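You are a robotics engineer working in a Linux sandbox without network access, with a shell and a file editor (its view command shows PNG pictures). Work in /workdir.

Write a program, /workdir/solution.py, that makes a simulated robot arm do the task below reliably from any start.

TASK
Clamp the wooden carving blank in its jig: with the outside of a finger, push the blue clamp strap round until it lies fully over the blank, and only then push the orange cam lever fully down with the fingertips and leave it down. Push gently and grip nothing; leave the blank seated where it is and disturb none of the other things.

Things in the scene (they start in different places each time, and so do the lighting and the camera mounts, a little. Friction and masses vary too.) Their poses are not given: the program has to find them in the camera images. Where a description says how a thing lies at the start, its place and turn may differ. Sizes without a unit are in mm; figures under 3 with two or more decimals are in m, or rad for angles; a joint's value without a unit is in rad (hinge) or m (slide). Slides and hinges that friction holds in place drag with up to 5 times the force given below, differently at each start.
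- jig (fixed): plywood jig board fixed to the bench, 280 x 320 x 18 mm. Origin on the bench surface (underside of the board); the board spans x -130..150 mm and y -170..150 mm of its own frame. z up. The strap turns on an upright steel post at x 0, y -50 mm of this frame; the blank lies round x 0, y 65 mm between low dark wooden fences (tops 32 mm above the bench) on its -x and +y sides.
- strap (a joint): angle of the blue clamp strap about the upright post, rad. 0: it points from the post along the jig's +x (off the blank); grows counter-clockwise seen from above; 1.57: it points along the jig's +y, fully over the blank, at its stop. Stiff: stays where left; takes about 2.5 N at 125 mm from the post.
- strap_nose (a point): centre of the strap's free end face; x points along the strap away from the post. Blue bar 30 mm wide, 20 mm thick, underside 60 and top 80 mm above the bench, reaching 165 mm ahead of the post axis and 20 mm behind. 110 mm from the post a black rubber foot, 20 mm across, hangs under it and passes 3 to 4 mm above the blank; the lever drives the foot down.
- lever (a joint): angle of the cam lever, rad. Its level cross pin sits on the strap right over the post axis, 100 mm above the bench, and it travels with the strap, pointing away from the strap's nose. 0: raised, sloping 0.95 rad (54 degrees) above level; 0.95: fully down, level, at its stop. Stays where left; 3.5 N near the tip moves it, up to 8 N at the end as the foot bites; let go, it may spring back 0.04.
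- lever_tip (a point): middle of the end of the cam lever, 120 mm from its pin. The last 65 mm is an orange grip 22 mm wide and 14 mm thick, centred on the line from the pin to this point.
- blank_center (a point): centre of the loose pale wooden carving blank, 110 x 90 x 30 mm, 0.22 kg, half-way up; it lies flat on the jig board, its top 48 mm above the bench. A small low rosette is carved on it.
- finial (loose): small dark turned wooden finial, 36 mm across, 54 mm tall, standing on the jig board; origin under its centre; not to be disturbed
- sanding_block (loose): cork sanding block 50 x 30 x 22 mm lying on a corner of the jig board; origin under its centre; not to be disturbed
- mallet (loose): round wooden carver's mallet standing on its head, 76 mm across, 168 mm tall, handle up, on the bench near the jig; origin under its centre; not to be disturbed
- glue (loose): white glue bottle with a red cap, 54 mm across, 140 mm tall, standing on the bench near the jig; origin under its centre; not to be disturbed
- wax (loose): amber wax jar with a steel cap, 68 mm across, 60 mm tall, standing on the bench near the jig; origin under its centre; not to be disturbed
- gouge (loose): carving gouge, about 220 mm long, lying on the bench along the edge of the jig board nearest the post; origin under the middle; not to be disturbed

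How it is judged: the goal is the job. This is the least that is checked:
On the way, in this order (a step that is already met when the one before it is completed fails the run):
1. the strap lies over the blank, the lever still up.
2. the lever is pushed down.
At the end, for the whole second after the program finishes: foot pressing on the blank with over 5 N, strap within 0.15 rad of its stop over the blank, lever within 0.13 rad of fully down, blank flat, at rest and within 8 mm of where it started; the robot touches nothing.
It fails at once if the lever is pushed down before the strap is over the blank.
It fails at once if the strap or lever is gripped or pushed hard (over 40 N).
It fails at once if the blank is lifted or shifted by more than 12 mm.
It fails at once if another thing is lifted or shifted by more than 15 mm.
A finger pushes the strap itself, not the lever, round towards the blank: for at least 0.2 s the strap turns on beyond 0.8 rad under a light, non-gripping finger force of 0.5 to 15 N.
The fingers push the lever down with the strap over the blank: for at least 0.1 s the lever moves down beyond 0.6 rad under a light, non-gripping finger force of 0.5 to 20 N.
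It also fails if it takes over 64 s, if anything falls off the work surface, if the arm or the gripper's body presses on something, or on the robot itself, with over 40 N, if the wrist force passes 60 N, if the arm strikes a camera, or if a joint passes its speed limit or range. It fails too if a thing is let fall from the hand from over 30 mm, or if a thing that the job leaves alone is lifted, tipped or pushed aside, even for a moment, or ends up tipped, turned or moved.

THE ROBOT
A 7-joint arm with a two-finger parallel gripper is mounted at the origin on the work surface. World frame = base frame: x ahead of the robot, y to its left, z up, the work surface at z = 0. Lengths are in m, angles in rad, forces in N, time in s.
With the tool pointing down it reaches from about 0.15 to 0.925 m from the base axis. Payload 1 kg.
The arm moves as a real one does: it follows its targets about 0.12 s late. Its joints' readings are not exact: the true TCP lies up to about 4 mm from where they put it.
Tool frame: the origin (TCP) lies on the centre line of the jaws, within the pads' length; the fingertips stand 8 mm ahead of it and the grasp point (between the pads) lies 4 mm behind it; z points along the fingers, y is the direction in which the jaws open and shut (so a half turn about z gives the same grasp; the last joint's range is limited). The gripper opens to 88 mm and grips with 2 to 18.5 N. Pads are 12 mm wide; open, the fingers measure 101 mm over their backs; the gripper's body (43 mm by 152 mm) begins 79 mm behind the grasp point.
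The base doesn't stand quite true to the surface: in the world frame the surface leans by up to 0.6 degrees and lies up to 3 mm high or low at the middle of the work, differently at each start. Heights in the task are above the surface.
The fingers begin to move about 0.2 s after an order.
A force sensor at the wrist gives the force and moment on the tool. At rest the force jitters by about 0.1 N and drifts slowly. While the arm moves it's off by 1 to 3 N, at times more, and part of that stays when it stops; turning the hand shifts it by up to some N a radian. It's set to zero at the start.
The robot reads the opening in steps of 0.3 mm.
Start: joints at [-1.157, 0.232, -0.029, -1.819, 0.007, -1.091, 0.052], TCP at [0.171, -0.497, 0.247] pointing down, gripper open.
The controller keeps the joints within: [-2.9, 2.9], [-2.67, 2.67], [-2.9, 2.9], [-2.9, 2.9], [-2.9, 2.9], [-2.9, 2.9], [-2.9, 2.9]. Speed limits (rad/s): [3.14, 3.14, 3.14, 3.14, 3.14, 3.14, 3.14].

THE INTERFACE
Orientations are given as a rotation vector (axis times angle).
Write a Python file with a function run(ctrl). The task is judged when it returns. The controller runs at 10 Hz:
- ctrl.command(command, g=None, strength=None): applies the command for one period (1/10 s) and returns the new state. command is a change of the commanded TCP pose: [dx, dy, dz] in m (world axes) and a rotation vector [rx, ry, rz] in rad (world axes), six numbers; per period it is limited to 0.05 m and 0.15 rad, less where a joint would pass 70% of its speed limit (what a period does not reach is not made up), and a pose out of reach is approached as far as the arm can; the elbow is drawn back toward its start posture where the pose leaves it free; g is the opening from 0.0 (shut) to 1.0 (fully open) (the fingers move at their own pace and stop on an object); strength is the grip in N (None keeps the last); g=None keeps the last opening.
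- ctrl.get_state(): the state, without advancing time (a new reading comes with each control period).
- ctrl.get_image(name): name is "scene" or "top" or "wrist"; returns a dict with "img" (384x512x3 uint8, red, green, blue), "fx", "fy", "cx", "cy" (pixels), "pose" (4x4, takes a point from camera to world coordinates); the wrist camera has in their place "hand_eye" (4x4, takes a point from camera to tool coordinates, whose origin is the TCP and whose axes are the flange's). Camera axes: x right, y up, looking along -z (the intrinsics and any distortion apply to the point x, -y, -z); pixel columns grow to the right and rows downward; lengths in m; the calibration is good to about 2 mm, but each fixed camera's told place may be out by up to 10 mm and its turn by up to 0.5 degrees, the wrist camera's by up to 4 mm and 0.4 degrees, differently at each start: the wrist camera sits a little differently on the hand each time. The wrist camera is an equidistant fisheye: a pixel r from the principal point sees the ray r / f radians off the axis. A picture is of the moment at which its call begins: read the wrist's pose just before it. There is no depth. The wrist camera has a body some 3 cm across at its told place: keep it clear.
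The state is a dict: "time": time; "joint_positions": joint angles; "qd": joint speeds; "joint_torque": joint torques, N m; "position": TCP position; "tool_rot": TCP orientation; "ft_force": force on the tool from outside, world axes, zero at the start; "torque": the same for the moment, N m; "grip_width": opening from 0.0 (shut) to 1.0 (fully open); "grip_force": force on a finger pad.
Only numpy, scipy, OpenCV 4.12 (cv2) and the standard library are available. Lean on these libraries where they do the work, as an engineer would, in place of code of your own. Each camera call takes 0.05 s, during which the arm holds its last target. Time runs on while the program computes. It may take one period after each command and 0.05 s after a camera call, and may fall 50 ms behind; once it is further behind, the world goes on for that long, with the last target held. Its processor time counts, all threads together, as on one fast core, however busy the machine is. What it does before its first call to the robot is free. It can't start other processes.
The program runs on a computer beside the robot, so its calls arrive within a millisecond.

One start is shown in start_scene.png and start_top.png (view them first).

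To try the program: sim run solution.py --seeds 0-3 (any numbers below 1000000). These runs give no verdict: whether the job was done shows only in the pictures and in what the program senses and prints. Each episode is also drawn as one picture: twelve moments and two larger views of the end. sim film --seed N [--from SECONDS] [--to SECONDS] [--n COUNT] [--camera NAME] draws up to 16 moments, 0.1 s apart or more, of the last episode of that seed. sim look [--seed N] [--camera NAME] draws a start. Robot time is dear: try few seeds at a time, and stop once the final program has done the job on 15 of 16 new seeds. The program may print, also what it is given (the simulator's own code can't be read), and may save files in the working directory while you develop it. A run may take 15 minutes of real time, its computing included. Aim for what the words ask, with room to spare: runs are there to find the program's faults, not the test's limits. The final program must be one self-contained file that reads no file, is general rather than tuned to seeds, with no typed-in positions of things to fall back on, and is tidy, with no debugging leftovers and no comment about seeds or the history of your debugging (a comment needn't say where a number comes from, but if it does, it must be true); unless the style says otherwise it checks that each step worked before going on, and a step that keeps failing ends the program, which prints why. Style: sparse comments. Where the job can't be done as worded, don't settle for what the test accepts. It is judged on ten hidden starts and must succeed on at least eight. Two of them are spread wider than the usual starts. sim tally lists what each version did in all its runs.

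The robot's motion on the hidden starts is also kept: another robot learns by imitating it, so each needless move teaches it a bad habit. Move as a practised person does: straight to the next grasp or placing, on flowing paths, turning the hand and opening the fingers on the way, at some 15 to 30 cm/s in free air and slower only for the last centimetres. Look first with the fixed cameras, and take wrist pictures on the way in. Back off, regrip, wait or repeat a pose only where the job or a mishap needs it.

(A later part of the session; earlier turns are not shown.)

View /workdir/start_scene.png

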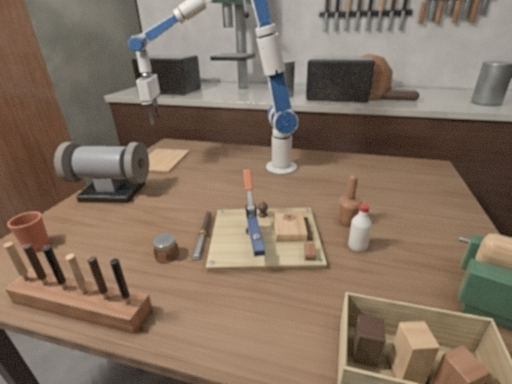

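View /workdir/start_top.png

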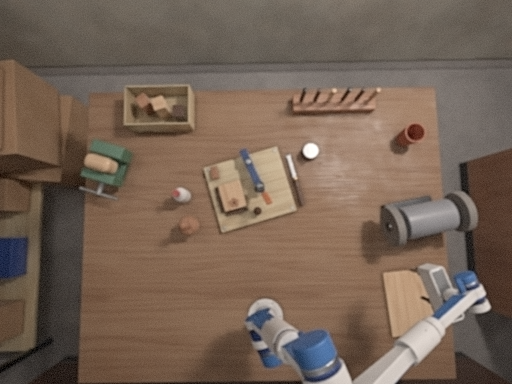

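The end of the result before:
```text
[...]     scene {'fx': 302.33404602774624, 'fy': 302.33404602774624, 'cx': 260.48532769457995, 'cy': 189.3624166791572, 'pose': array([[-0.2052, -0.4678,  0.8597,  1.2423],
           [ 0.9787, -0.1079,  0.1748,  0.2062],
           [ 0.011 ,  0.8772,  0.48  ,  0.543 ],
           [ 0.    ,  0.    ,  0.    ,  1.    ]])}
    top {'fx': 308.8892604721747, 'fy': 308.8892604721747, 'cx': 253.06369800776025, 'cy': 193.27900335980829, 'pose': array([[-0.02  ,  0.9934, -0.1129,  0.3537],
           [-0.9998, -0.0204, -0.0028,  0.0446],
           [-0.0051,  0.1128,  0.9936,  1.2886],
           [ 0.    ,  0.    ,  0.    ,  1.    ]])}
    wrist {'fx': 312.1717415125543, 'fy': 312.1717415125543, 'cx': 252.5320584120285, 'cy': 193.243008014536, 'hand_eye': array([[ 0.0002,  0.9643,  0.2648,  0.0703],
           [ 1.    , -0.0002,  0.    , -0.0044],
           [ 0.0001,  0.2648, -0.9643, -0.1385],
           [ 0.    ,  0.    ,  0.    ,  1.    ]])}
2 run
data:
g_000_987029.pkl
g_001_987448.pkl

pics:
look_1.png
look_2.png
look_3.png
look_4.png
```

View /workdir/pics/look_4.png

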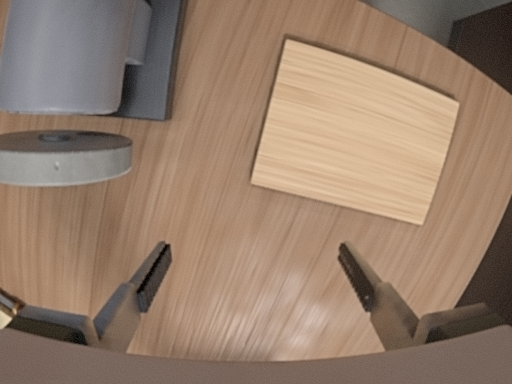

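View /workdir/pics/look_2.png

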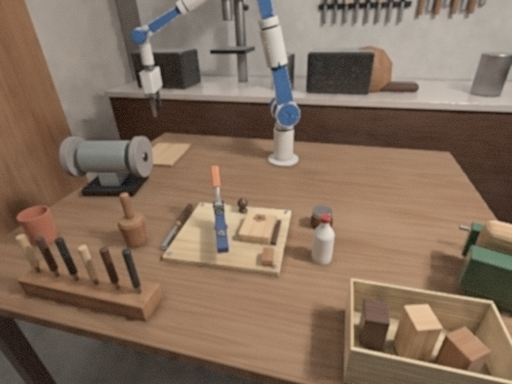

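```bash
cd /workdir; rm pics/*; for s in $(seq 0 19); do sim look --seed $s --camera top; done >/dev/null; ls pics; python3 -c "
import cv2,numpy as np,glob,re
fs=sorted(glob.glob('pics/look_*'),key=lambda f:int(re.findall(r'\d+',f)[0]))
ims=[cv2.resize(cv2.imread(f)[90:290,130:380],None,fx=1.5,fy=1.5,interpolation=cv2.INTER_CUBIC) for f in fs]
cv2.imwrite('dev/m.png',np.vstack([np.hstack(ims[i:i+5]) for i in range(0,20,5)]))
"
```

View /workdir/dev/m.png

```text
look_10.png
look_11.png
look_12.png
look_13.png
look_14.png
look_15.png
look_16.png
look_17.png
look_18.png
look_19.png
look_20.png
look_21.png
look_22.png
look_23.png
look_24.png
look_5.png
look_6.png
look_7.png
look_8.png
look_9.png
```

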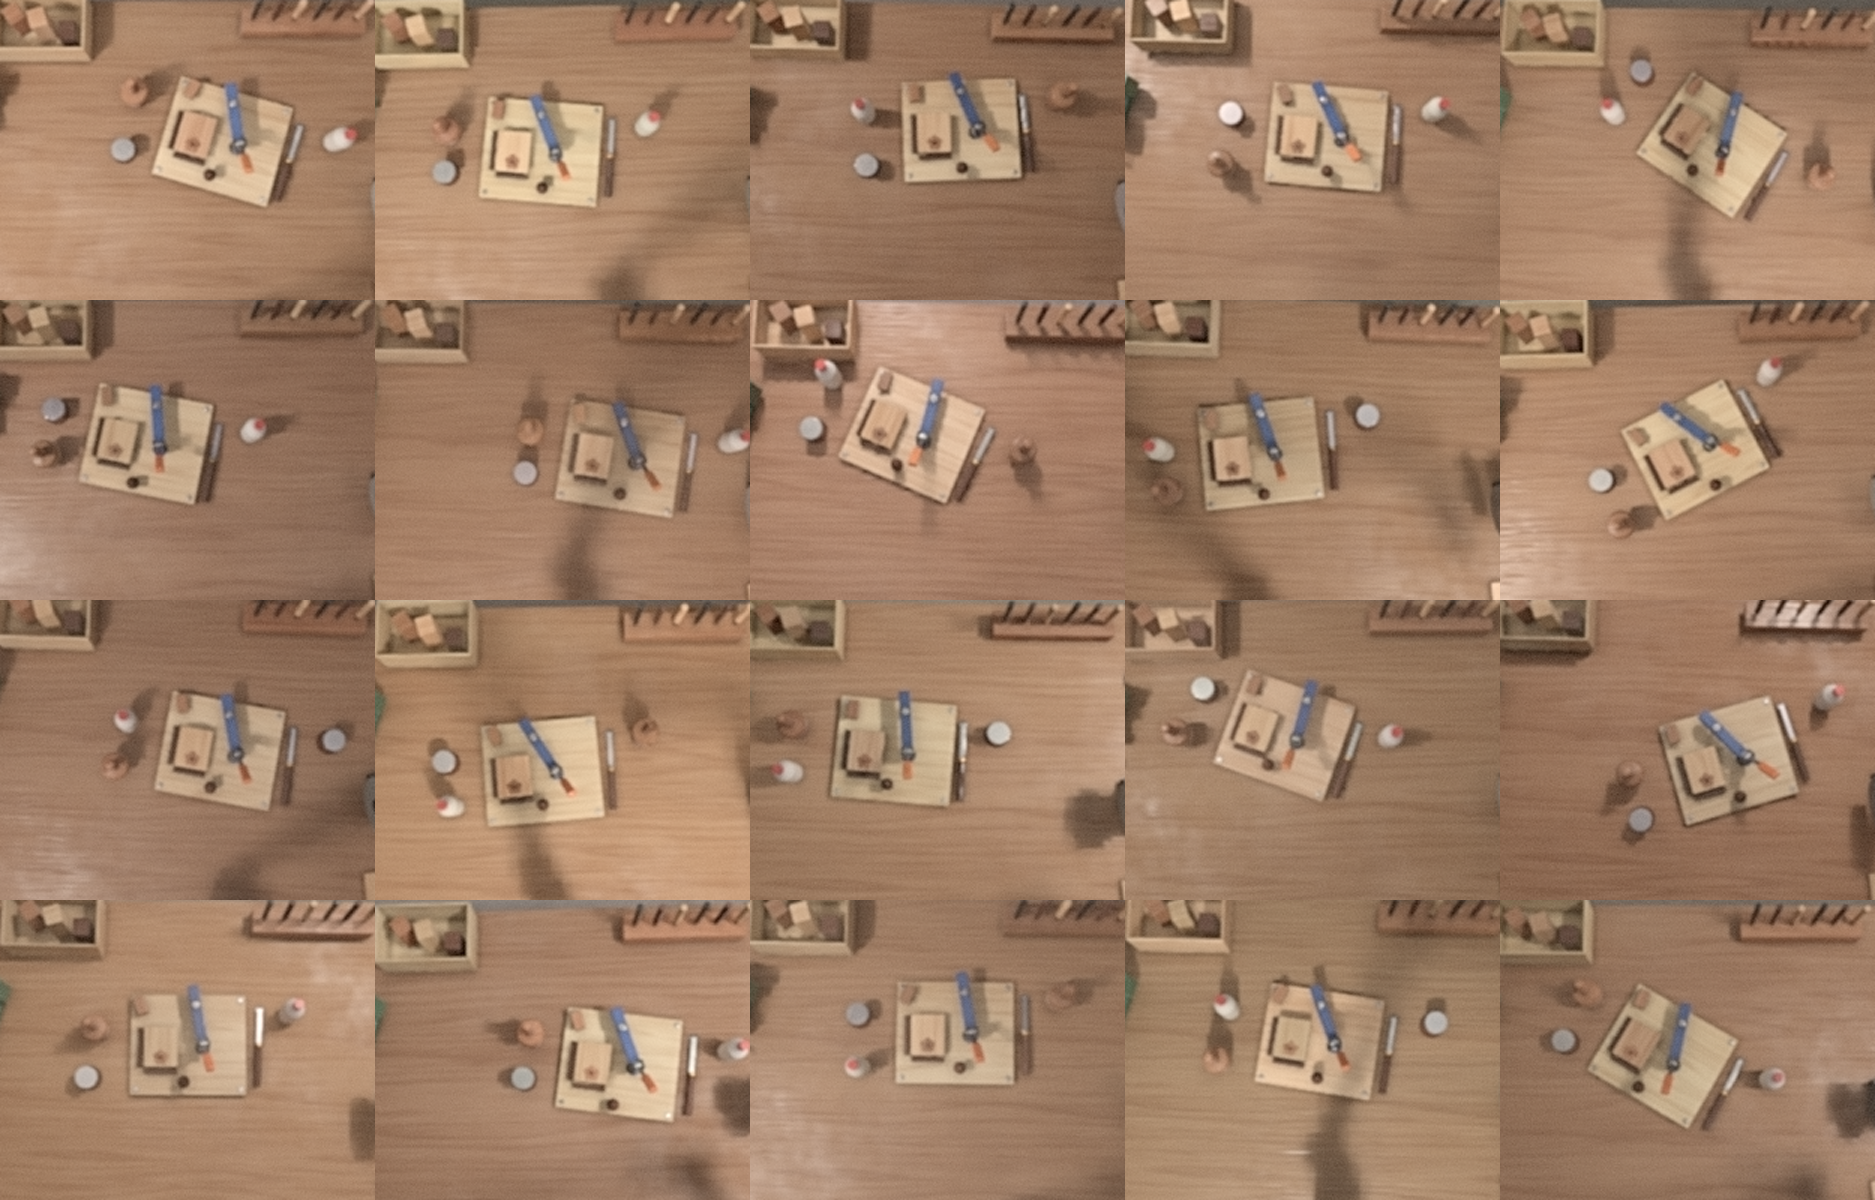

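```bash
cd /workdir; mkdir -p looks; for i in $(seq 0 19); do mv pics/look_$((i+5)).png looks/top_$i.png; done; python3 -c "
import cv2,numpy as np,pickle,glob
d=pickle.load(open(sorted(glob.glob('data/g_*'))[0],'rb'))
a=cv2.resize(d['top']['img'][130:240,220:350,::-1],None,fx=6,fy=6,interpolation=cv2.INTER_CUBIC)
b=cv2.resize(d['scene']['img'][165:275,170:340,::-1],None,fx=6,fy=6,interpolation=cv2.INTER_CUBIC)
c=cv2.resize(d['scene']['img'][20:210,40:230,::-1],None,fx=4,fy=4,interpolation=cv2.INTER_CUBIC)
cv2.imwrite('dev/m.png',np.hstack([a,b]));cv2.imwrite('dev/m2.png',c)
rows=[]
for i in range(20):
    im=cv2.imread('looks/top_%d.png'%i); lab=cv2.cvtColor(im,cv2.COLOR_BGR2LAB).astype(float)
    f=im.astype(float)+1
    bl=(f[...,0]-f[...,2])/(f[...,0]+f[...,2]); o=(f[...,2]-f[...,1])/(f[...,2]+f[...,1])
    rows.append(np.dstack([np.clip(bl*600+60,0,255),f[...,1]*.3,np.clip((o-.1)*1500,0,255)])[90:290,130:380])
cv2.imwrite('dev/m3.png',np.vstack([np.hstack(rows[i:i+5]) for i in range(0,20,5)]))
"
```

View /workdir/dev/m.png

View /workdir/dev/m2.png

View /workdir/dev/m3.png

```text
[ WARN:0@0.713] global loadsave.cpp:1063 imwrite_ Unsupported depth image for selected encoder is fallbacked to CV_8U.
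```

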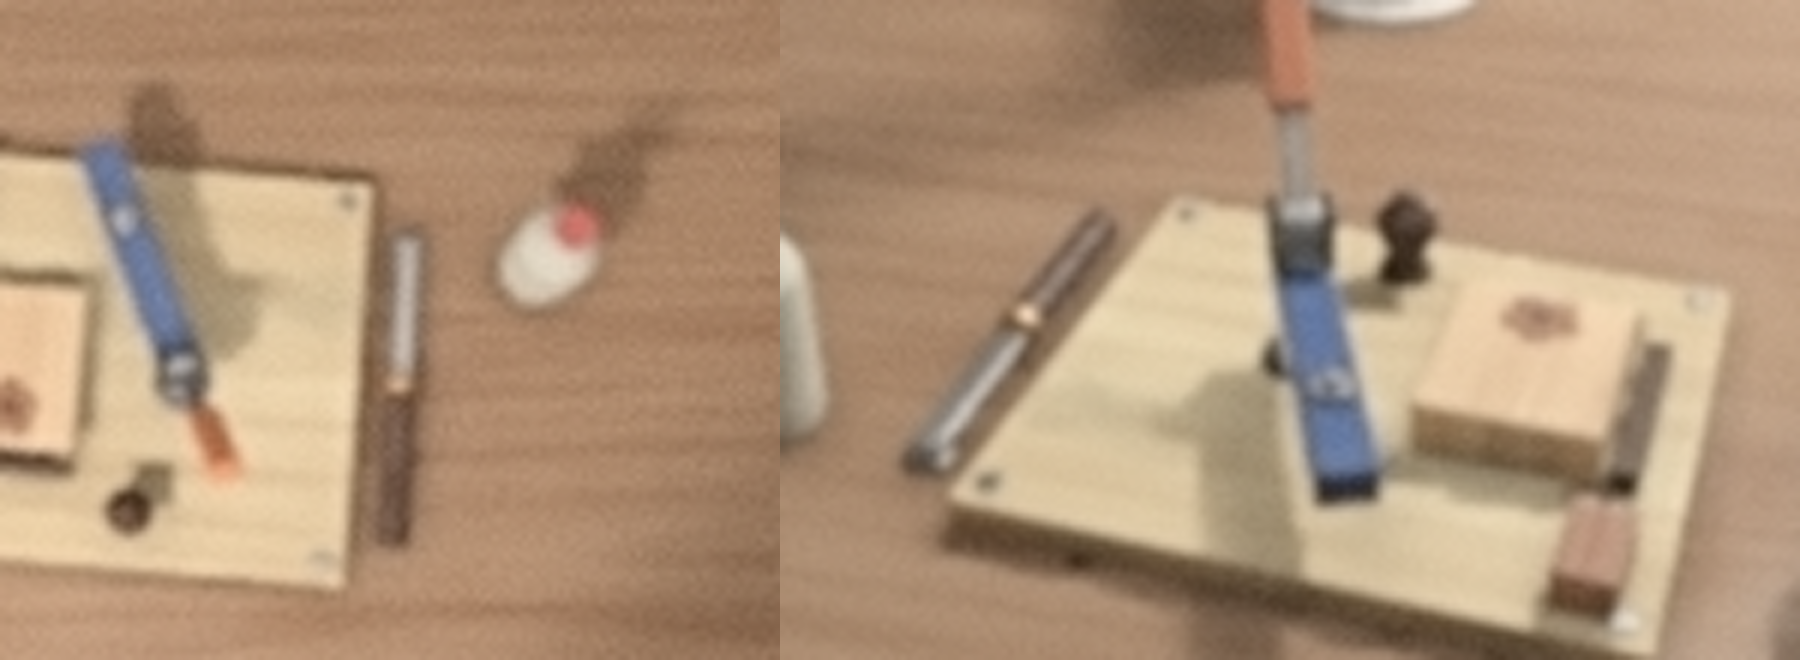

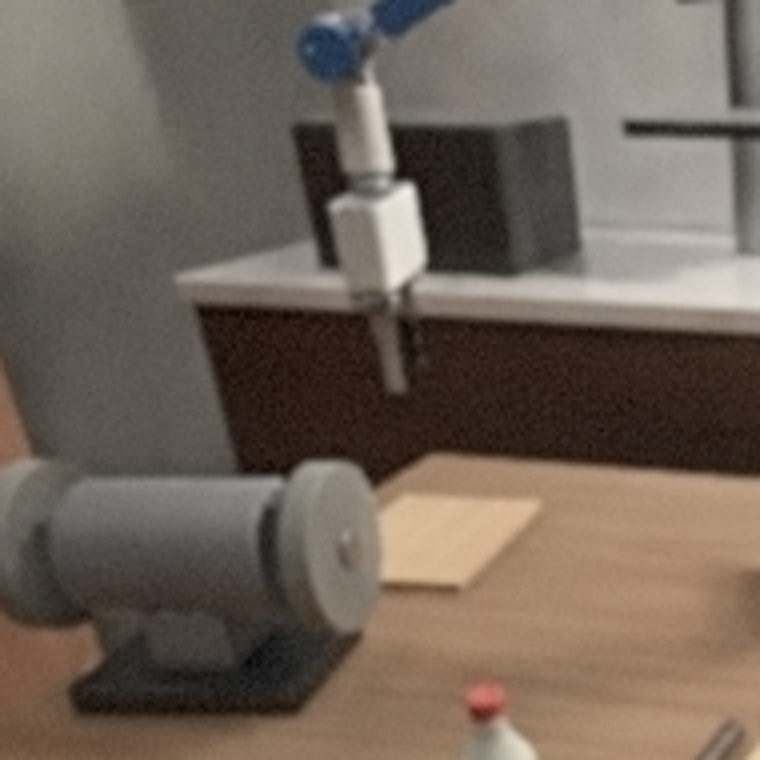

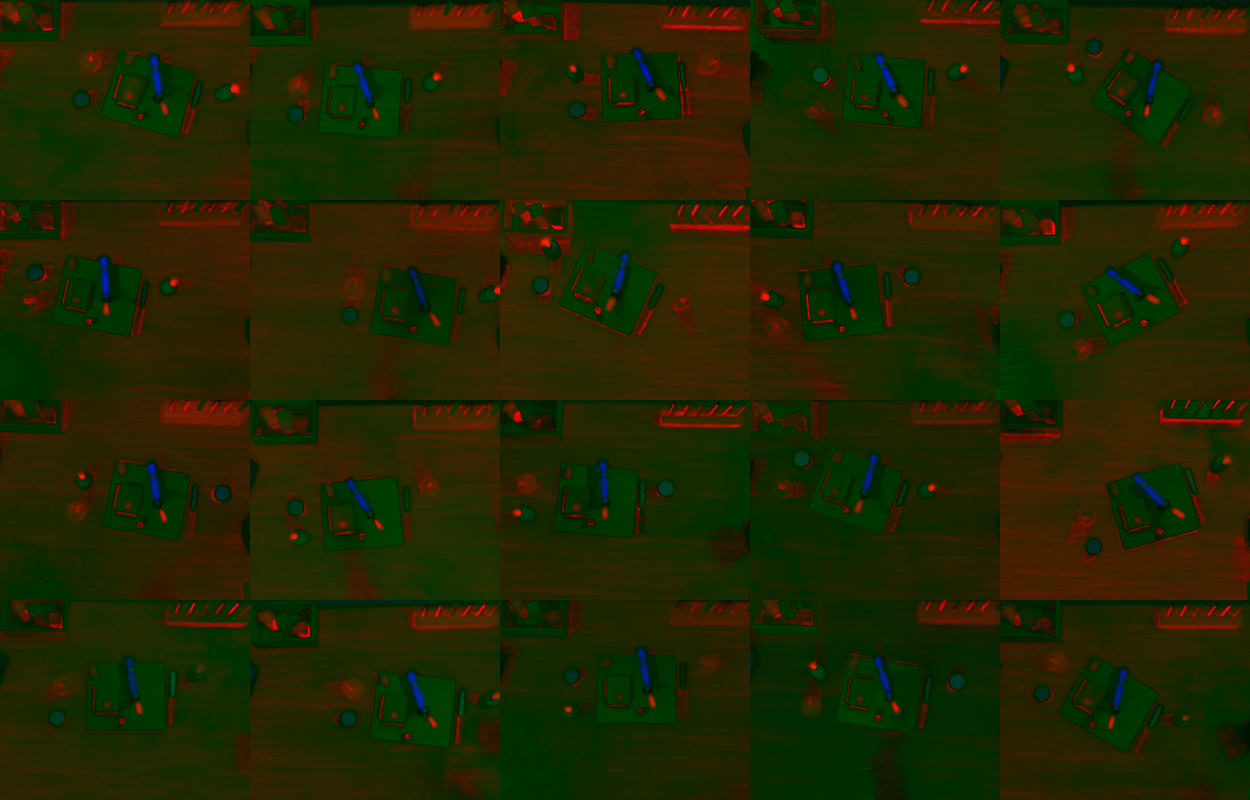

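```bash
cd /workdir; cat > dev/coarse.py <<'E'
import cv2
import numpy as np
from scipy.ndimage import map_coordinates
from scipy.spatial.transform import Rotation as Rot

class View:
    def __init__(self, shot, state=None):
        self.img = shot["img"].astype(np.float32)
        self.f = np.array([shot["fx"], shot["fy"]])
        self.c = np.array([shot["cx"], shot["cy"]])
        self.fisheye = "hand_eye" in shot
        if self.fisheye:
            tool = np.eye(4)
            tool[:3, :3] = Rot.from_rotvec(state["tool_rot"]).as_matrix()
            tool[:3, 3] = state["position"]
            pose = tool @ np.asarray(shot["hand_eye"])
        else:
            pose = np.asarray(shot["pose"])
        self.R = pose[:3, :3] * [1, -1, -1]
        self.eye = pose[:3, 3]
    def project(self, pts):
        p = (pts - self.eye) @ self.R
        if self.fisheye:
            r = np.linalg.norm(p[..., :2], axis=-1, keepdims=True) + 1e-12
            return p[..., :2] / r * np.arctan2(r, p[..., 2:]) * self.f + self.c
        return p[..., :2] / p[..., 2:] * self.f + self.c
    def on_plane(self, px, z):
        rays = np.c_[(px - self.c) / self.f, np.ones(len(px))] @ self.R.T
        return self.eye + rays * (z - self.eye[2]) / rays[:, 2:]
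def sample(img,px):
    return map_coordinates(img,[px[...,1],px[...,0]],order=1,mode='nearest')
def place(pts,x,y,a,z=0):
    c,s=np.cos(a),np.sin(a)
    return np.asarray(pts)@np.array([[c,s,0],[-s,c,0],[0,0,1]])+[x,y,z]
def coarse(v):
    r,g,b=cv2.split(cv2.GaussianBlur(v.img,(0,0),0.7)+8)
    blue=(b-r)/(b+r); orange=(r-g)/(r+g)
    n,lab=cv2.connectedComponents(cv2.morphologyEx((blue>0.08).astype(np.uint8),cv2.MORPH_CLOSE,np.ones((3,3))))
    out=[]
    for i in range(1,n):
        px=np.argwhere(lab==i)[:,::-1]
        if len(px)<60: continue
        p=v.on_plane(px,0.08)[:,:2]; m=p.mean(0)
        ax=np.linalg.svd(p-m,full_matrices=False)[2]
        L,W=np.ptp((p-m)@ax.T,axis=0)
        if not(0.11<L<0.22 and W<0.055): continue
        for d in (ax[0],-ax[0]):
            post=m+d*(((p-m)@d).max()+.002-0.165); a=np.arctan2(d[1],d[0])
            grip=np.array([[-l*np.cos(.95),0,.1+l*np.sin(.95)] for l in (.075,.09,.105)])
            sc=sample(orange,v.project(place(grip,*post,a))).mean()
            out.append((sc,*post,a,L,W))
    return sorted(out)[::-1]
def board(v,x,y,a):
    cs=np.array([[-.13,-.12],[.15,-.12],[.15,.2],[-.13,.2]])
    P=[];N=[]
    for i in range(4):
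        e=cs[(i+1)%4]-cs[i]; n=np.array([e[1],-e[0]])/np.linalg.norm(e)
        for t in np.linspace(.05,.95,16): P.append([*(cs[i]+t*e),.018]);N.append([*n,0])
    P=np.array(P);N=np.array(N)
    g=np.log(cv2.GaussianBlur(v.img[...,1],(0,0),.8)+10)
    sh=np.array([[i,j,0] for i in np.arange(-.015,.016,.003) for j in np.arange(-.015,.016,.003)])
    res=[]
    for yaw in a-np.arange(-.4,1.3,.02):
        i=place(P-.006*N,x,y,yaw)+sh[:,None];o=place(P+.006*N,x,y,yaw)+sh[:,None]
        s=np.clip(sample(g,v.project(i))-sample(g,v.project(o)),-.25,.25).mean(1)
        res.append((s.max(),yaw,*sh[s.argmax(),:2]))
    res=np.array(res); b=res[res[:,0].argmax()]
    return b,res[abs(res[:,1]-b[1])>.15,0].max()
if __name__=='__main__':
    import pickle,glob,time
    np.set_printoptions(precision=3,suppress=True,linewidth=200)
    d=pickle.load(open(sorted(glob.glob('data/g_*'))[0],'rb'))
    for i in range(20):
        s=dict(d['top']);s['img']=cv2.imread('looks/top_%d.png'%i)[...,::-1]
        v=View(s);t=time.time();c=coarse(v);b,sec=board(v,*c[0][1:4])
        print(i,np.array(c[0]),np.array([k[0] for k in c[1:]]),b,round(sec,3),'th0 %.2f'%(c[0][3]-b[1]),round(time.time()-t,3))
    t=View(d['top']);s=View(d['scene'])
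    print(t.on_plane(np.array([[430.,220],[390,225]]),.15))
    for z in (.16,.18,.2,.22):print(z,s.on_plane(np.array([[123.,135]]),z))
E
python3 dev/coarse.py
```

```text
0 [ 0.123 -0.232 -0.087 -1.271  0.139  0.038] [0.065] [ 0.045 -1.371 -0.012  0.012] 0.043 th0 0.10 0.209
1 [ 0.107 -0.216 -0.117 -1.203  0.132  0.031] [0.062] [ 0.057 -1.343  0.015  0.003] 0.055 th0 0.14 0.253
2 [ 0.143 -0.206 -0.094 -1.263  0.13   0.029] [0.122 0.108 0.064] [ 0.044 -1.523  0.003  0.009] 0.039 th0 0.26 0.204
3 [ 0.122 -0.196 -0.106 -1.261  0.127  0.028] [0.046] [ 0.04  -1.441  0.009  0.006] 0.04 th0 0.18 0.214
4 [ 0.07  -0.154 -0.28   1.902  0.125  0.027] [0.054] [ 0.049  2.042 -0.015 -0.009] 0.03 th0 -0.14 0.213
5 [ 0.178 -0.209 -0.113 -1.242  0.134  0.032] [0.063] [ 0.048 -1.142 -0.015 -0.   ] 0.045 th0 -0.10 0.265
Traceback (most recent call last):
  File "/workdir/dev/coarse.py", line 75, in <module>
    v=View(s);t=time.time();c=coarse(v);b,sec=board(v,*c[0][1:4])
                                                       ~^^^
IndexError: list index out of range
```

```bash
cd /workdir; python3 -c "
import sys;sys.path.insert(0,'dev')
from coarse import *
import pickle,glob
np.set_printoptions(precision=2,suppress=True,linewidth=220)
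d=pickle.load(open(sorted(glob.glob('data/g_*'))[0],'rb'))
v=View(d['top'])
r,g,b=cv2.split(cv2.GaussianBlur(v.img,(0,0),0.7)+8)
blue=(b-r)/(b+r)
print(np.round(blue[150:200:2,230:256]*100).astype(int))
n,lab=cv2.connectedComponents(cv2.morphologyEx((blue>0.08).astype(np.uint8),cv2.MORPH_CLOSE,np.ones((3,3))))
for i in range(1,n):
  px=np.argwhere(lab==i)[:,::-1]
  p=v.on_plane(px,0.08)[:,:2]; m=p.mean(0)
  if len(p)>20: print(len(p),px.mean(0),m,np.ptp((p-m)@np.linalg.svd(p-m,full_matrices=False)[2].T,axis=0))
im=cv2.imread('looks/top_0.png');print(im.shape)
"
```

```text
[[-21 -21 -21 -20 -20 -20 -19 -18 -18 -18 -19 -21 -24 -24 -24 -24 -24 -24 -24 -24 -24 -24 -24 -23 -22 -22]
 [-21 -20 -19 -17 -15 -13 -12 -11 -11 -12 -15 -18 -22 -24 -25 -25 -25 -25 -25 -26 -26 -25 -25 -24 -22 -22]
 [-23 -19 -15 -10  -6  -1   2   3   2   0  -5 -11 -16 -21 -24 -25 -25 -25 -25 -25 -25 -25 -25 -24 -23 -22]
 [-18 -14 -10  -4   2   8  12  13  12   9   4  -3 -10 -17 -21 -24 -25 -25 -25 -26 -26 -26 -26 -25 -24 -24]
 [-14 -12  -9  -5   1   8  13  16  16  13   9   2  -4 -10 -14 -17 -18 -19 -20 -21 -21 -21 -20 -19 -19 -19]
 [-16 -14 -12  -8  -3   3  10  15  16  15  11   6  -1  -7 -11 -14 -16 -17 -17 -18 -18 -18 -17 -16 -15 -16]
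 [-16 -16 -14 -11  -7  -2   4  10  13  13  10   7   1  -5 -10 -13 -16 -17 -18 -18 -19 -18 -18 -17 -16 -16]
 [-16 -16 -15 -13 -10  -7  -3   2   5   6   5   4   1  -3  -7 -11 -14 -17 -18 -18 -18 -19 -18 -18 -17 -17]
 [-16 -16 -16 -14 -12 -10  -7  -4   0   2   2   3   3   1  -3  -7 -11 -14 -17 -18 -18 -18 -18 -18 -18 -17]
 [-16 -16 -16 -15 -14 -12  -9  -6  -2   2   5   7   8   8   4  -1  -6 -11 -15 -17 -17 -18 -18 -18 -18 -17]
 [-15 -15 -15 -15 -14 -13 -11  -8  -3   3   9  13  14  14  11   6  -1  -7 -12 -15 -17 -18 -18 -18 -18 -17]
 [-15 -15 -15 -15 -15 -14 -12  -9  -5   0   7  13  16  17  15  11   4  -3  -9 -13 -16 -18 -18 -19 -19 -18]
 [-17 -16 -16 -15 -15 -15 -14 -11  -8  -3   3   9  14  17  16  14   9   3  -4 -10 -14 -16 -18 -18 -19 -19]
 [-23 -23 -21 -20 -19 -18 -16 -14 -10  -6  -2   5  11  15  17  16  13   8   1  -5 -10 -14 -16 -18 -18 -18]
 [-17 -17 -17 -17 -18 -18 -17 -15 -12  -9  -5   0   6  12  16  17  15  12   6   0  -7 -11 -15 -16 -17 -17]
 [-17 -16 -16 -16 -18 -18 -17 -16 -14 -11  -8  -5   1   7  13  16  16  14  10   4  -2  -8 -12 -15 -16 -17]
 [-17 -17 -17 -17 -19 -19 -18 -16 -15 -13 -11  -8  -4   2   9  14  16  16  13   9   3  -4  -9 -13 -15 -16]
 [-17 -17 -17 -18 -19 -19 -18 -16 -15 -14 -13 -11  -7  -3   3  10  14  16  15  12   6   0  -7 -11 -14 -16]
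 [-17 -17 -17 -18 -19 -19 -17 -16 -15 -14 -14 -12 -10  -7  -2   3   9  13  14  12   8   1  -5 -10 -13 -15]
 [-17 -17 -17 -18 -20 -19 -17 -16 -15 -15 -14 -14 -12 -10  -7  -4   0   5   7   6   4   0  -5 -10 -12 -14]
 [-17 -17 -17 -19 -20 -19 -17 -16 -15 -15 -15 -15 -14 -13 -11  -9  -7  -4  -2  -1  -1  -3  -6 -10 -12 -13]
 [-17 -17 -17 -19 -21 -19 -17 -16 -16 -16 -16 -16 -15 -14 -13 -12 -11  -9  -5  -4  -3  -5  -7 -10 -12 -12]
 [-17 -17 -18 -20 -21 -19 -16 -15 -15 -15 -16 -16 -15 -14 -14 -13 -13 -10  -7  -5  -5  -7 -10 -12 -12 -12]
 [-17 -17 -18 -20 -21 -19 -16 -15 -15 -16 -16 -16 -15 -15 -14 -14 -13 -11 -10  -9  -9 -12 -16 -17 -16 -15]
 [-17 -17 -19 -21 -22 -19 -17 -16 -16 -16 -16 -16 -16 -16 -15 -15 -14 -13 -13 -13 -15 -19 -24 -27 -26 -24]]
37 [237.97 159.05] [0.63 0.11] [0.03 0.02]
96 [244.85 177.57] [0.55 0.08] [0.08 0.02]
802 [  9.65 262.51] [0.24 0.99] [0.15 0.08]
566 [458.78 287.33] [ 0.12 -0.73] [0.22 0.08]
1345 [314.1  348.81] [-0.1  -0.17] [0.18 0.13]
64 [255.31 338.73] [-0.06  0.05] [0.04 0.03]
226 [269.88 361.42] [-0.14 -0.  ] [0.09 0.06]
195 [326.38 372.68] [-0.18 -0.21] [0.13 0.03]
(384, 512, 3)
```

```bash
cd /workdir; sed -i 's/(blue>0.08)/(blue>0.02)/; s/np.ones((3,3))))/np.ones((5,5))))/; s/if not(0.11<L<0.22 and W<0.055): continue/if not(0.11<L<0.22 and W<0.055 and m[0]>0 and .2<np.hypot(*m)<.95): continue/' dev/coarse.py; python3 dev/coarse.py
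```

```text
0 [ 0.199  0.518 -0.094  0.108  0.152  0.029] [0.127] [ 0.242 -0.312 -0.     0.003] 0.095 th0 0.42 0.191
1 [0.207 0.495 0.058 0.34  0.147 0.027] [0.117] [ 0.239 -0.1   -0.     0.003] 0.093 th0 0.44 0.191
2 [ 0.196  0.555 -0.068  0.395  0.143  0.025] [0.132] [0.232 0.015 0.006 0.006] 0.091 th0 0.38 0.187
3 [ 0.188  0.535 -0.039  0.419  0.148  0.027] [0.11] [ 0.233 -0.101  0.003  0.003] 0.079 th0 0.52 0.196
4 [ 0.219  0.497 -0.049 -0.277  0.141  0.023] [0.125] [ 0.237 -0.617  0.003 -0.003] 0.106 th0 0.34 0.194
5 [0.216 0.517 0.115 0.056 0.154 0.028] [0.122] [ 0.236 -0.224 -0.     0.006] 0.097 th0 0.28 0.223
Traceback (most recent call last):
  File "/workdir/dev/coarse.py", line 75, in <module>
    v=View(s);t=time.time();c=coarse(v);b,sec=board(v,*c[0][1:4])
                                                       ~^^^
IndexError: list index out of range
```

```bash
cd /workdir; python3 - <<'E'
s=open('dev/coarse.py').read()
a=s.index('def coarse');b=s.index('def board')
s=s[:a]+'''def coarse(v):
    r,g,b=cv2.split(cv2.GaussianBlur(v.img,(0,0),0.7)+8)
    blue=(b-r)/(b+r); orange=(r-g)/(r+g)
    x,y=np.mgrid[0:.95:.006,-.8:.8:.006]
    grid=np.c_[x.ravel(),y.ravel(),np.full(x.size,.08)]
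    grid=grid[np.hypot(grid[:,0],grid[:,1])>.2]
    val=sample(blue,v.project(grid))
    mids=grid[val>np.median(val)+.2]*[1,1,0]
    mids=mids[np.argsort(-val[val>np.median(val)+.2])[:600]]
    xs=np.array([.03,.05,.07,.09,.13,.15,.158])-.07
    bar=[[x,0,.08] for x in xs]
    rim=[[x,y,.08] for x in xs[::2] for y in (-.03,.03)]+[[.11,0,.08]]*2
    grip=np.array([[-.07-l*np.cos(.95),0,.1+l*np.sin(.95)] for l in (.075,.09,.105)])
    out=[]
    for a in np.arange(-np.pi,np.pi,.08):
        at=lambda im,pts: sample(im,v.project(place(pts,0,0,a)+mids[:,None])).mean(1)
        sc=at(blue,bar)-at(blue,rim)+2*at(orange,grip)
        i=sc.argmax()
        out.append((sc[i],*place([-.07,0,0],*mids[i,:2],a)[:2],a,len(mids)))
    out=sorted(out)[::-1]
    return [out[0]]+[o for o in out if abs(o[3]-out[0][3])>.5][:1]
'''+s[b:]
open('dev/coarse.py','w').write(s)
E
python3 dev/coarse.py
```

```text
0 [  0.721   0.513  -0.096   0.138 600.   ] [0.672] [ 0.242 -0.302  0.006  0.003] 0.088 th0 0.44 0.367
1 [  0.696   0.493   0.056   0.378 600.   ] [0.605] [ 0.239 -0.102  0.003  0.006] 0.093 th0 0.48 0.405
2 [  0.706   0.559  -0.064   0.378 600.   ] [0.673] [ 0.232  0.018  0.003 -0.   ] 0.089 th0 0.36 0.434
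3 [  0.714   0.535  -0.034   0.378 529.   ] [0.59] [ 0.233 -0.102  0.003 -0.003] 0.079 th0 0.48 0.311
4 [  0.74    0.502  -0.05   -0.262 559.   ] [0.598] [ 0.238 -0.622 -0.003 -0.003] 0.107 th0 0.36 0.336
5 [  0.77    0.518   0.114   0.058 600.   ] [0.594] [ 0.236 -0.202 -0.     0.006] 0.094 th0 0.26 0.371
6 [  0.629   0.473  -0.155   0.298 550.   ] [0.498] [ 0.23  -0.182 -0.    -0.003] 0.082 th0 0.48 0.382
7 [  0.623   0.532   0.082  -0.262 600.   ] [0.62] [ 0.236 -0.422  0.006 -0.003] 0.07 th0 0.16 0.518
8 [  0.707   0.499   0.14    0.378 600.   ] [0.565] [0.237 0.098 0.003 0.006] 0.099 th0 0.28 0.416
9 [  0.704   0.523  -0.022   0.938 583.   ] [0.618] [0.232 0.458 0.003 0.003] 0.087 th0 0.48 0.389
10 [  0.721   0.483  -0.09    0.138 568.   ] [0.616] [ 0.243 -0.202  0.009  0.003] 0.091 th0 0.34 0.371
11 [  0.73    0.45    0.058   0.538 600.   ] [0.617] [ 0.237  0.078 -0.    -0.   ] 0.078 th0 0.46 0.425
12 [  0.681   0.5     0.12    0.058 600.   ] [0.607] [ 0.233 -0.122 -0.     0.003] 0.094 th0 0.18 0.385
13 [  0.641   0.526   0.082  -0.262 519.   ] [0.588] [ 0.23  -0.362  0.009  0.003] 0.079 th0 0.10 0.368
14 [  0.687   0.478  -0.117   0.778 600.   ] [0.641] [0.239 0.238 0.009 0.006] 0.093 th0 0.54 0.348
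15 [  0.629   0.513   0.      0.138 600.   ] [0.495] [ 0.2   -0.022  0.006 -0.003] 0.066 th0 0.16 0.327
16 [  0.723   0.461  -0.149   0.298 600.   ] [0.683] [ 0.232 -0.142 -0.003 -0.006] 0.106 th0 0.44 0.332
17 [  0.68    0.543  -0.048   0.138 456.   ] [0.525] [ 0.223 -0.042  0.009  0.003] 0.083 th0 0.18 0.29
18 [  0.751   0.515  -0.017   0.298 600.   ] [0.606] [ 0.237 -0.182  0.006 -0.   ] 0.103 th0 0.48 0.319
19 [  0.664   0.09   -0.724   2.218 600.   ] [0.663] [ 0.046  1.618 -0.     0.015] 0.031 th0 0.60 0.322
[[ 0.371 -0.598  0.15 ]
 [ 0.356 -0.451  0.15 ]]
0.16 [[ 0.247 -0.542  0.16 ]]
0.18 [[ 0.299 -0.503  0.18 ]]
0.2 [[ 0.351 -0.464  0.2  ]]
0.22 [[ 0.403 -0.425  0.22 ]]
```

```bash
cd /workdir; python3 - <<'E'
s=open('dev/coarse.py').read()
s=s[:s.index("if __name__")]+'''
import pickle,time
def run(ctrl):
    log=[];shots=[]
    st=ctrl.get_state()
    top=ctrl.get_image('top');sc=ctrl.get_image('scene')
    v=View(top);c=coarse(v);b,_=board(v,*c[0][1:4])
    x,y,a=c[0][1:4];x+=b[2];y+=b[3]
    R0=Rot.from_rotvec(st['tool_rot']);yaw0=np.arctan2(*R0.apply([1,0,0])[1::-1])
    p=st['position'].copy();R=R0
    def step(q,yaw,shot):
        nonlocal p,R
        Rn=Rot.from_euler('xz',[np.pi,yaw])
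        s=ctrl.command(np.r_[q-p,(Rn*R.inv()).as_rotvec()],g=0.0,strength=2)
        p=q;R=Rn;log.append((q,yaw,s))
        if shot: shots.append((s,ctrl.get_image('wrist')))
    T=place([.14,-.045,0],x,y,a);S=p.copy()
    u=np.linspace(0,1,400)[:,None]
    P=[S,S*.3+(T+[0,0,.3])*.7,T+[0,0,.31],T+[0,0,.105]]
    path=(1-u)**3*P[0]+3*(1-u)**2*u*P[1]+3*(1-u)*u*u*P[2]+u**3*P[3]
    L=np.r_[0,np.cumsum(np.linalg.norm(np.diff(path,axis=0),axis=1))]
    n=40
    for i in range(1,n+1):
        t=i/n;f=3*t*t-2*t**3
        w=min(1,t/.75);w=3*w*w-2*w**3
        step(np.array([np.interp(f*L[-1],L,path[:,k]) for k in range(3)]),yaw0+(a-yaw0)*w,i>=22 and i%3==1)
    for i in range(8): step(p,a,i==7)
    shots2=[ctrl.get_image('scene'),ctrl.get_image('top')]
    pickle.dump(dict(top=top,scene=sc,log=log,shots=shots,end=shots2,est=(x,y,a,b[1])),open('/workdir/data/e_%d.pkl'%(time.time()*10%1e6),'wb'))
    print(x,y,a,b)
'''
open('dev/explore.py','w').write(s)
E
sim run dev/explore.py --seeds 0; ls data pics
python3 -c "
import pickle,glob,cv2,numpy as np
np.set_printoptions(precision=4,suppress=True,linewidth=200)
d=pickle.load(open(sorted(glob.glob('data/e_*'))[-1],'rb'))
for q,y,s in d['log']: print(round(s['time'],2),q,s['position']-q,s['ft_force'].round(1),round(s['grip_width'],2),round(s['grip_force'],1),s['joint_positions'].round(2))
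ims=[s['img'][...,::-1] for _,s in d['shots']]+[d['end'][0]['img'][...,::-1]]
print(len(ims))
cv2.imwrite('dev/m.png',np.vstack([np.hstack(ims[i:i+3]) for i in (0,3,6)]))
"
```

View /workdir/dev/m.png

```text
seed 0: ran (6.82 s, 0.12 s of it while the program computed)
  peaks (forces smoothed over 0.04 s; joint_speed as a share of its limit): {'wrist_N': 0.64, 'joint_speed': 0.11}
  printed:
    0.5276694111131769 -0.10765761070898609 0.1384073464102098 [ 0.24317548 -0.30159265  0.003       0.006     ]
seed 0 drawn, picture: /workdir/pics/film_3_0.png
1 run
data:
e_152908.pkl
g_000_987029.pkl
g_001_987448.pkl

pics:
film_3_0.png
0.32 [ 0.1717 -0.4957  0.2466] [-0.0011 -0.0008 -0.0001] [-0. -0.  0.] 1.0 0.0 [-1.16  0.23 -0.03 -1.82  0.01 -1.09  0.05]
0.42 [ 0.1748 -0.4934  0.2469] [-0.0039 -0.0029  0.0002] [-0.6 -0.1 -0.1] 1.0 0.0 [-1.16  0.23 -0.03 -1.82  0.01 -1.09  0.05]
0.52 [ 0.1799 -0.4897  0.2475] [-0.006  -0.0051  0.0004] [-0.1 -0.  -0.3] 0.87 0.0 [-1.15  0.23 -0.03 -1.82  0.01 -1.09  0.05]
0.62 [ 0.1868 -0.4847  0.2482] [-0.0077 -0.0062 -0.0002] [-0.6  0.1 -0.3] 0.67 0.0 [-1.15  0.22 -0.02 -1.83  0.   -1.09  0.04]
0.72 [ 0.1955 -0.4784  0.2492] [-0.0094 -0.0073 -0.0006] [-0.8 -0.4 -0.1] 0.46 0.0 [-1.14  0.22 -0.01 -1.83  0.   -1.09  0.03]
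0.82 [ 0.2059 -0.4709  0.2503] [-0.0111 -0.0085 -0.001 ] [-1.3 -0.2  0.3] 0.24 0.0 [-1.12  0.21 -0.   -1.84  0.   -1.09  0.02]
0.92 [ 0.2177 -0.4623  0.2515] [-0.0127 -0.0096 -0.0012] [-0.5 -0.4 -0.9] 0.05 0.0 [-1.11  0.2   0.01 -1.84 -0.   -1.09  0.  ]
1.02 [ 0.231  -0.4527  0.253 ] [-0.0143 -0.0107 -0.0014] [ 0.3  0.1 -0.2] 0.01 0.0 [-1.09  0.2   0.02 -1.85 -0.   -1.09 -0.01]
1.12 [ 0.2455 -0.4421  0.2545] [-0.0158 -0.0118 -0.0016] [-1.   0.5 -0.1] 0.0 0.0 [-1.07  0.19  0.04 -1.86 -0.01 -1.1  -0.03]
1.22 [ 0.2613 -0.4307  0.2562] [-0.0171 -0.0127 -0.0018] [ 0.3  0.3 -0.8] 0.0 0.0 [-1.05  0.18  0.05 -1.86 -0.01 -1.1  -0.05]
1.32 [ 0.2782 -0.4185  0.258 ] [-0.0184 -0.0137 -0.0019] [-1.7 -0.  -0.5] 0.0 0.0 [-1.03  0.17  0.07 -1.87 -0.01 -1.1  -0.07]
1.42 [ 0.296  -0.4056  0.2599] [-0.0195 -0.0145 -0.002 ] [-1.1  0.  -1. ] 0.0 0.0 [-1.    0.17  0.08 -1.87 -0.02 -1.1  -0.08]
1.52 [ 0.3147 -0.392   0.2618] [-0.0205 -0.0153 -0.002 ] [-0.3  0.9 -0.3] 0.0 0.0 [-0.97  0.16  0.1  -1.87 -0.02 -1.11 -0.1 ]
1.62 [ 0.3342 -0.3779  0.2637] [-0.0218 -0.0156 -0.0025] [-1.1  0.7  0.6] 0.0 0.0 [-0.94  0.16  0.12 -1.87 -0.02 -1.11 -0.12]
1.72 [ 0.3544 -0.3633  0.2655] [-0.0231 -0.0156 -0.0031] [-0.4  1.2 -0.2] 0.0 0.0 [-0.91  0.16  0.14 -1.87 -0.02 -1.12 -0.14]
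1.82 [ 0.375  -0.3484  0.2673] [-0.0239 -0.0161 -0.0024] [-1.3  0.2 -0.8] 0.0 0.0 [-0.88  0.16  0.16 -1.86 -0.03 -1.12 -0.15]
1.92 [ 0.3962 -0.333   0.2689] [-0.0245 -0.0166 -0.0015] [-0.2 -0.3  0.5] 0.0 0.0 [-0.85  0.16  0.18 -1.85 -0.03 -1.13 -0.17]
2.02 [ 0.4177 -0.3175  0.2703] [-0.025  -0.0169 -0.0012] [-1.  -0.4  0.2] 0.0 0.0 [-0.82  0.17  0.2  -1.84 -0.04 -1.13 -0.18]
2.12 [ 0.4394 -0.3018  0.2714] [-0.0253 -0.0171 -0.0008] [-1.8 -0.5  0.9] 0.0 0.0 [-0.78  0.18  0.22 -1.83 -0.04 -1.14 -0.2 ]
2.22 [ 0.4612 -0.286   0.2721] [-0.0256 -0.0173 -0.0003] [-2.3 -1.1  0.4] 0.0 0.0 [-0.75  0.19  0.23 -1.81 -0.05 -1.15 -0.21]
2.32 [ 0.4831 -0.2701  0.2722] [-0.0256 -0.0173  0.0003] [-1.7  0.8  1.4] 0.0 0.0 [-0.71  0.2   0.25 -1.79 -0.06 -1.15 -0.22]
2.42 [ 0.5048 -0.2544  0.2717] [-0.0256 -0.0173  0.0011] [-1.1 -0.2 -0.1] 0.0 0.0 [-0.68  0.22  0.27 -1.77 -0.06 -1.16 -0.23]
2.57 [ 0.5263 -0.2389  0.2702] [-0.0212 -0.014   0.0018] [-1.8 -0.8  0.4] 0.0 0.0 [-0.64  0.25  0.28 -1.74 -0.07 -1.17 -0.24]
2.67 [ 0.5473 -0.2236  0.2677] [-0.0244 -0.0175  0.0031] [-1.5 -0.7 -0.2] 0.0 0.0 [-0.61  0.27  0.29 -1.72 -0.08 -1.17 -0.24]
2.77 [ 0.5678 -0.2087  0.2637] [-0.024  -0.0175  0.0046] [-0.4  0.8 -1. ] 0.0 0.0 [-0.58  0.29  0.3  -1.69 -0.09 -1.18 -0.24]
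2.92 [ 0.5875 -0.1945  0.2579] [-0.0192 -0.0135  0.0054] [-1.3 -0.7 -0.1] 0.0 0.0 [-0.54  0.32  0.31 -1.66 -0.11 -1.18 -0.24]
3.02 [ 0.6059 -0.1812  0.25  ] [-0.0215 -0.0159  0.0087] [-2.3 -2.5  1.3] 0.0 0.0 [-0.51  0.35  0.32 -1.63 -0.12 -1.18 -0.24]
3.12 [ 0.6227 -0.169   0.2395] [-0.0197 -0.0147  0.0115] [-0.9 -0.6 -0.3] 0.0 0.0 [-0.48  0.38  0.32 -1.61 -0.13 -1.17 -0.23]
3.27 [ 0.6371 -0.1586  0.2265] [-0.0141 -0.0095  0.0117] [-1.6 -1.   0.7] 0.0 0.0 [-0.45  0.41  0.32 -1.59 -0.14 -1.16 -0.22]
3.37 [ 0.6487 -0.1502  0.2114] [-0.013  -0.0087  0.0166] [-1.6 -1.5  0.2] 0.0 0.0 [-0.43  0.44  0.32 -1.57 -0.15 -1.15 -0.21]
3.47 [ 0.6574 -0.1439  0.195 ] [-0.0101 -0.0069  0.0183] [-1.5 -0.6  0.1] 0.0 0.0 [-0.4   0.47  0.31 -1.56 -0.15 -1.13 -0.2 ]
3.62 [ 0.6634 -0.1395  0.1786] [-0.0062 -0.0038  0.0147] [-1.9 -0.9 -0.6] 0.0 0.0 [-0.38  0.5   0.3  -1.56 -0.16 -1.11 -0.18]
3.72 [ 0.6674 -0.1367  0.1629] [-0.0045 -0.0037  0.0179] [-1.8 -1.   0. ] 0.0 0.0 [-0.36  0.52  0.29 -1.56 -0.16 -1.08 -0.17]
3.82 [ 0.6698 -0.1349  0.1485] [-0.0021 -0.0028  0.0176] [-0.5 -0.7 -0. ] 0.0 0.0 [-0.35  0.54  0.28 -1.56 -0.16 -1.06 -0.17]
3.97 [ 0.6712 -0.1338  0.1359] [-0.0013 -0.0013  0.0122] [-1.7 -0.8 -0.2] 0.0 0.0 [-0.33  0.56  0.26 -1.57 -0.16 -1.03 -0.17]
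4.07 [ 0.672  -0.1333  0.1251] [-0.0005 -0.0012  0.013 ] [-1.4 -1.   0.9] 0.0 0.0 [-0.33  0.58  0.25 -1.57 -0.16 -1.01 -0.16]
4.17 [ 0.6724 -0.133   0.1165] [-0.0005 -0.0008  0.0106] [-1.6 -1.5 -0.1] 0.0 0.0 [-0.32  0.59  0.24 -1.58 -0.16 -1.   -0.16]
4.32 [ 0.6725 -0.1329  0.1102] [-0.0004 -0.0004  0.0061] [-1.4 -0.6 -0.1] 0.0 0.0 [-0.31  0.6   0.23 -1.58 -0.16 -0.98 -0.17]
4.42 [ 0.6725 -0.1329  0.1063] [ 0.     -0.0003  0.0052] [-1.9 -0.5 -0. ] 0.0 0.0 [-0.3   0.61  0.22 -1.58 -0.15 -0.97 -0.17]
4.52 [ 0.6725 -0.1329  0.105 ] [-0.0001 -0.0002  0.0024] [-1.5 -0.7 -0.3] 0.0 0.0 [-0.3   0.61  0.22 -1.58 -0.15 -0.96 -0.17]
4.67 [ 0.6725 -0.1329  0.105 ] [-0.0002 -0.0001  0.0002] [-1.5 -1.  -0.2] 0.0 0.0 [-0.29  0.61  0.21 -1.58 -0.15 -0.96 -0.17]
4.77 [ 0.6725 -0.1329  0.105 ] [-0.0006  0.     -0.0002] [-1.7 -1.  -0. ] 0.0 0.0 [-0.29  0.62  0.2  -1.58 -0.14 -0.96 -0.18]
4.87 [ 0.6725 -0.1329  0.105 ] [-0.0011  0.0001 -0.0005] [-1.6 -0.8  0.1] 0.0 0.0 [-0.28  0.62  0.2  -1.58 -0.14 -0.96 -0.18]
4.97 [ 0.6725 -0.1329  0.105 ] [-0.0007  0.     -0.0004] [-1.4 -0.7  0.1] 0.0 0.0 [-0.28  0.62  0.19 -1.58 -0.13 -0.96 -0.18]
5.07 [ 0.6725 -0.1329  0.105 ] [-0.0004 -0.     -0.0002] [-1.5 -0.9 -0.2] 0.0 0.0 [-0.27  0.62  0.18 -1.58 -0.13 -0.96 -0.19]
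5.17 [ 0.6725 -0.1329  0.105 ] [-0.0003 -0.0001 -0.0001] [-1.7 -1.1 -0.1] 0.0 0.0 [-0.27  0.62  0.18 -1.58 -0.13 -0.96 -0.19]
5.27 [ 0.6725 -0.1329  0.105 ] [-0.0002 -0.0001 -0.    ] [-1.4 -0.9  0. ] 0.0 0.0 [-0.27  0.62  0.17 -1.58 -0.12 -0.96 -0.19]
5.37 [ 0.6725 -0.1329  0.105 ] [-0.0001 -0.0001 -0.    ] [-1.4 -0.8  0. ] 0.0 0.0 [-0.26  0.62  0.17 -1.58 -0.12 -0.96 -0.2 ]
9
```

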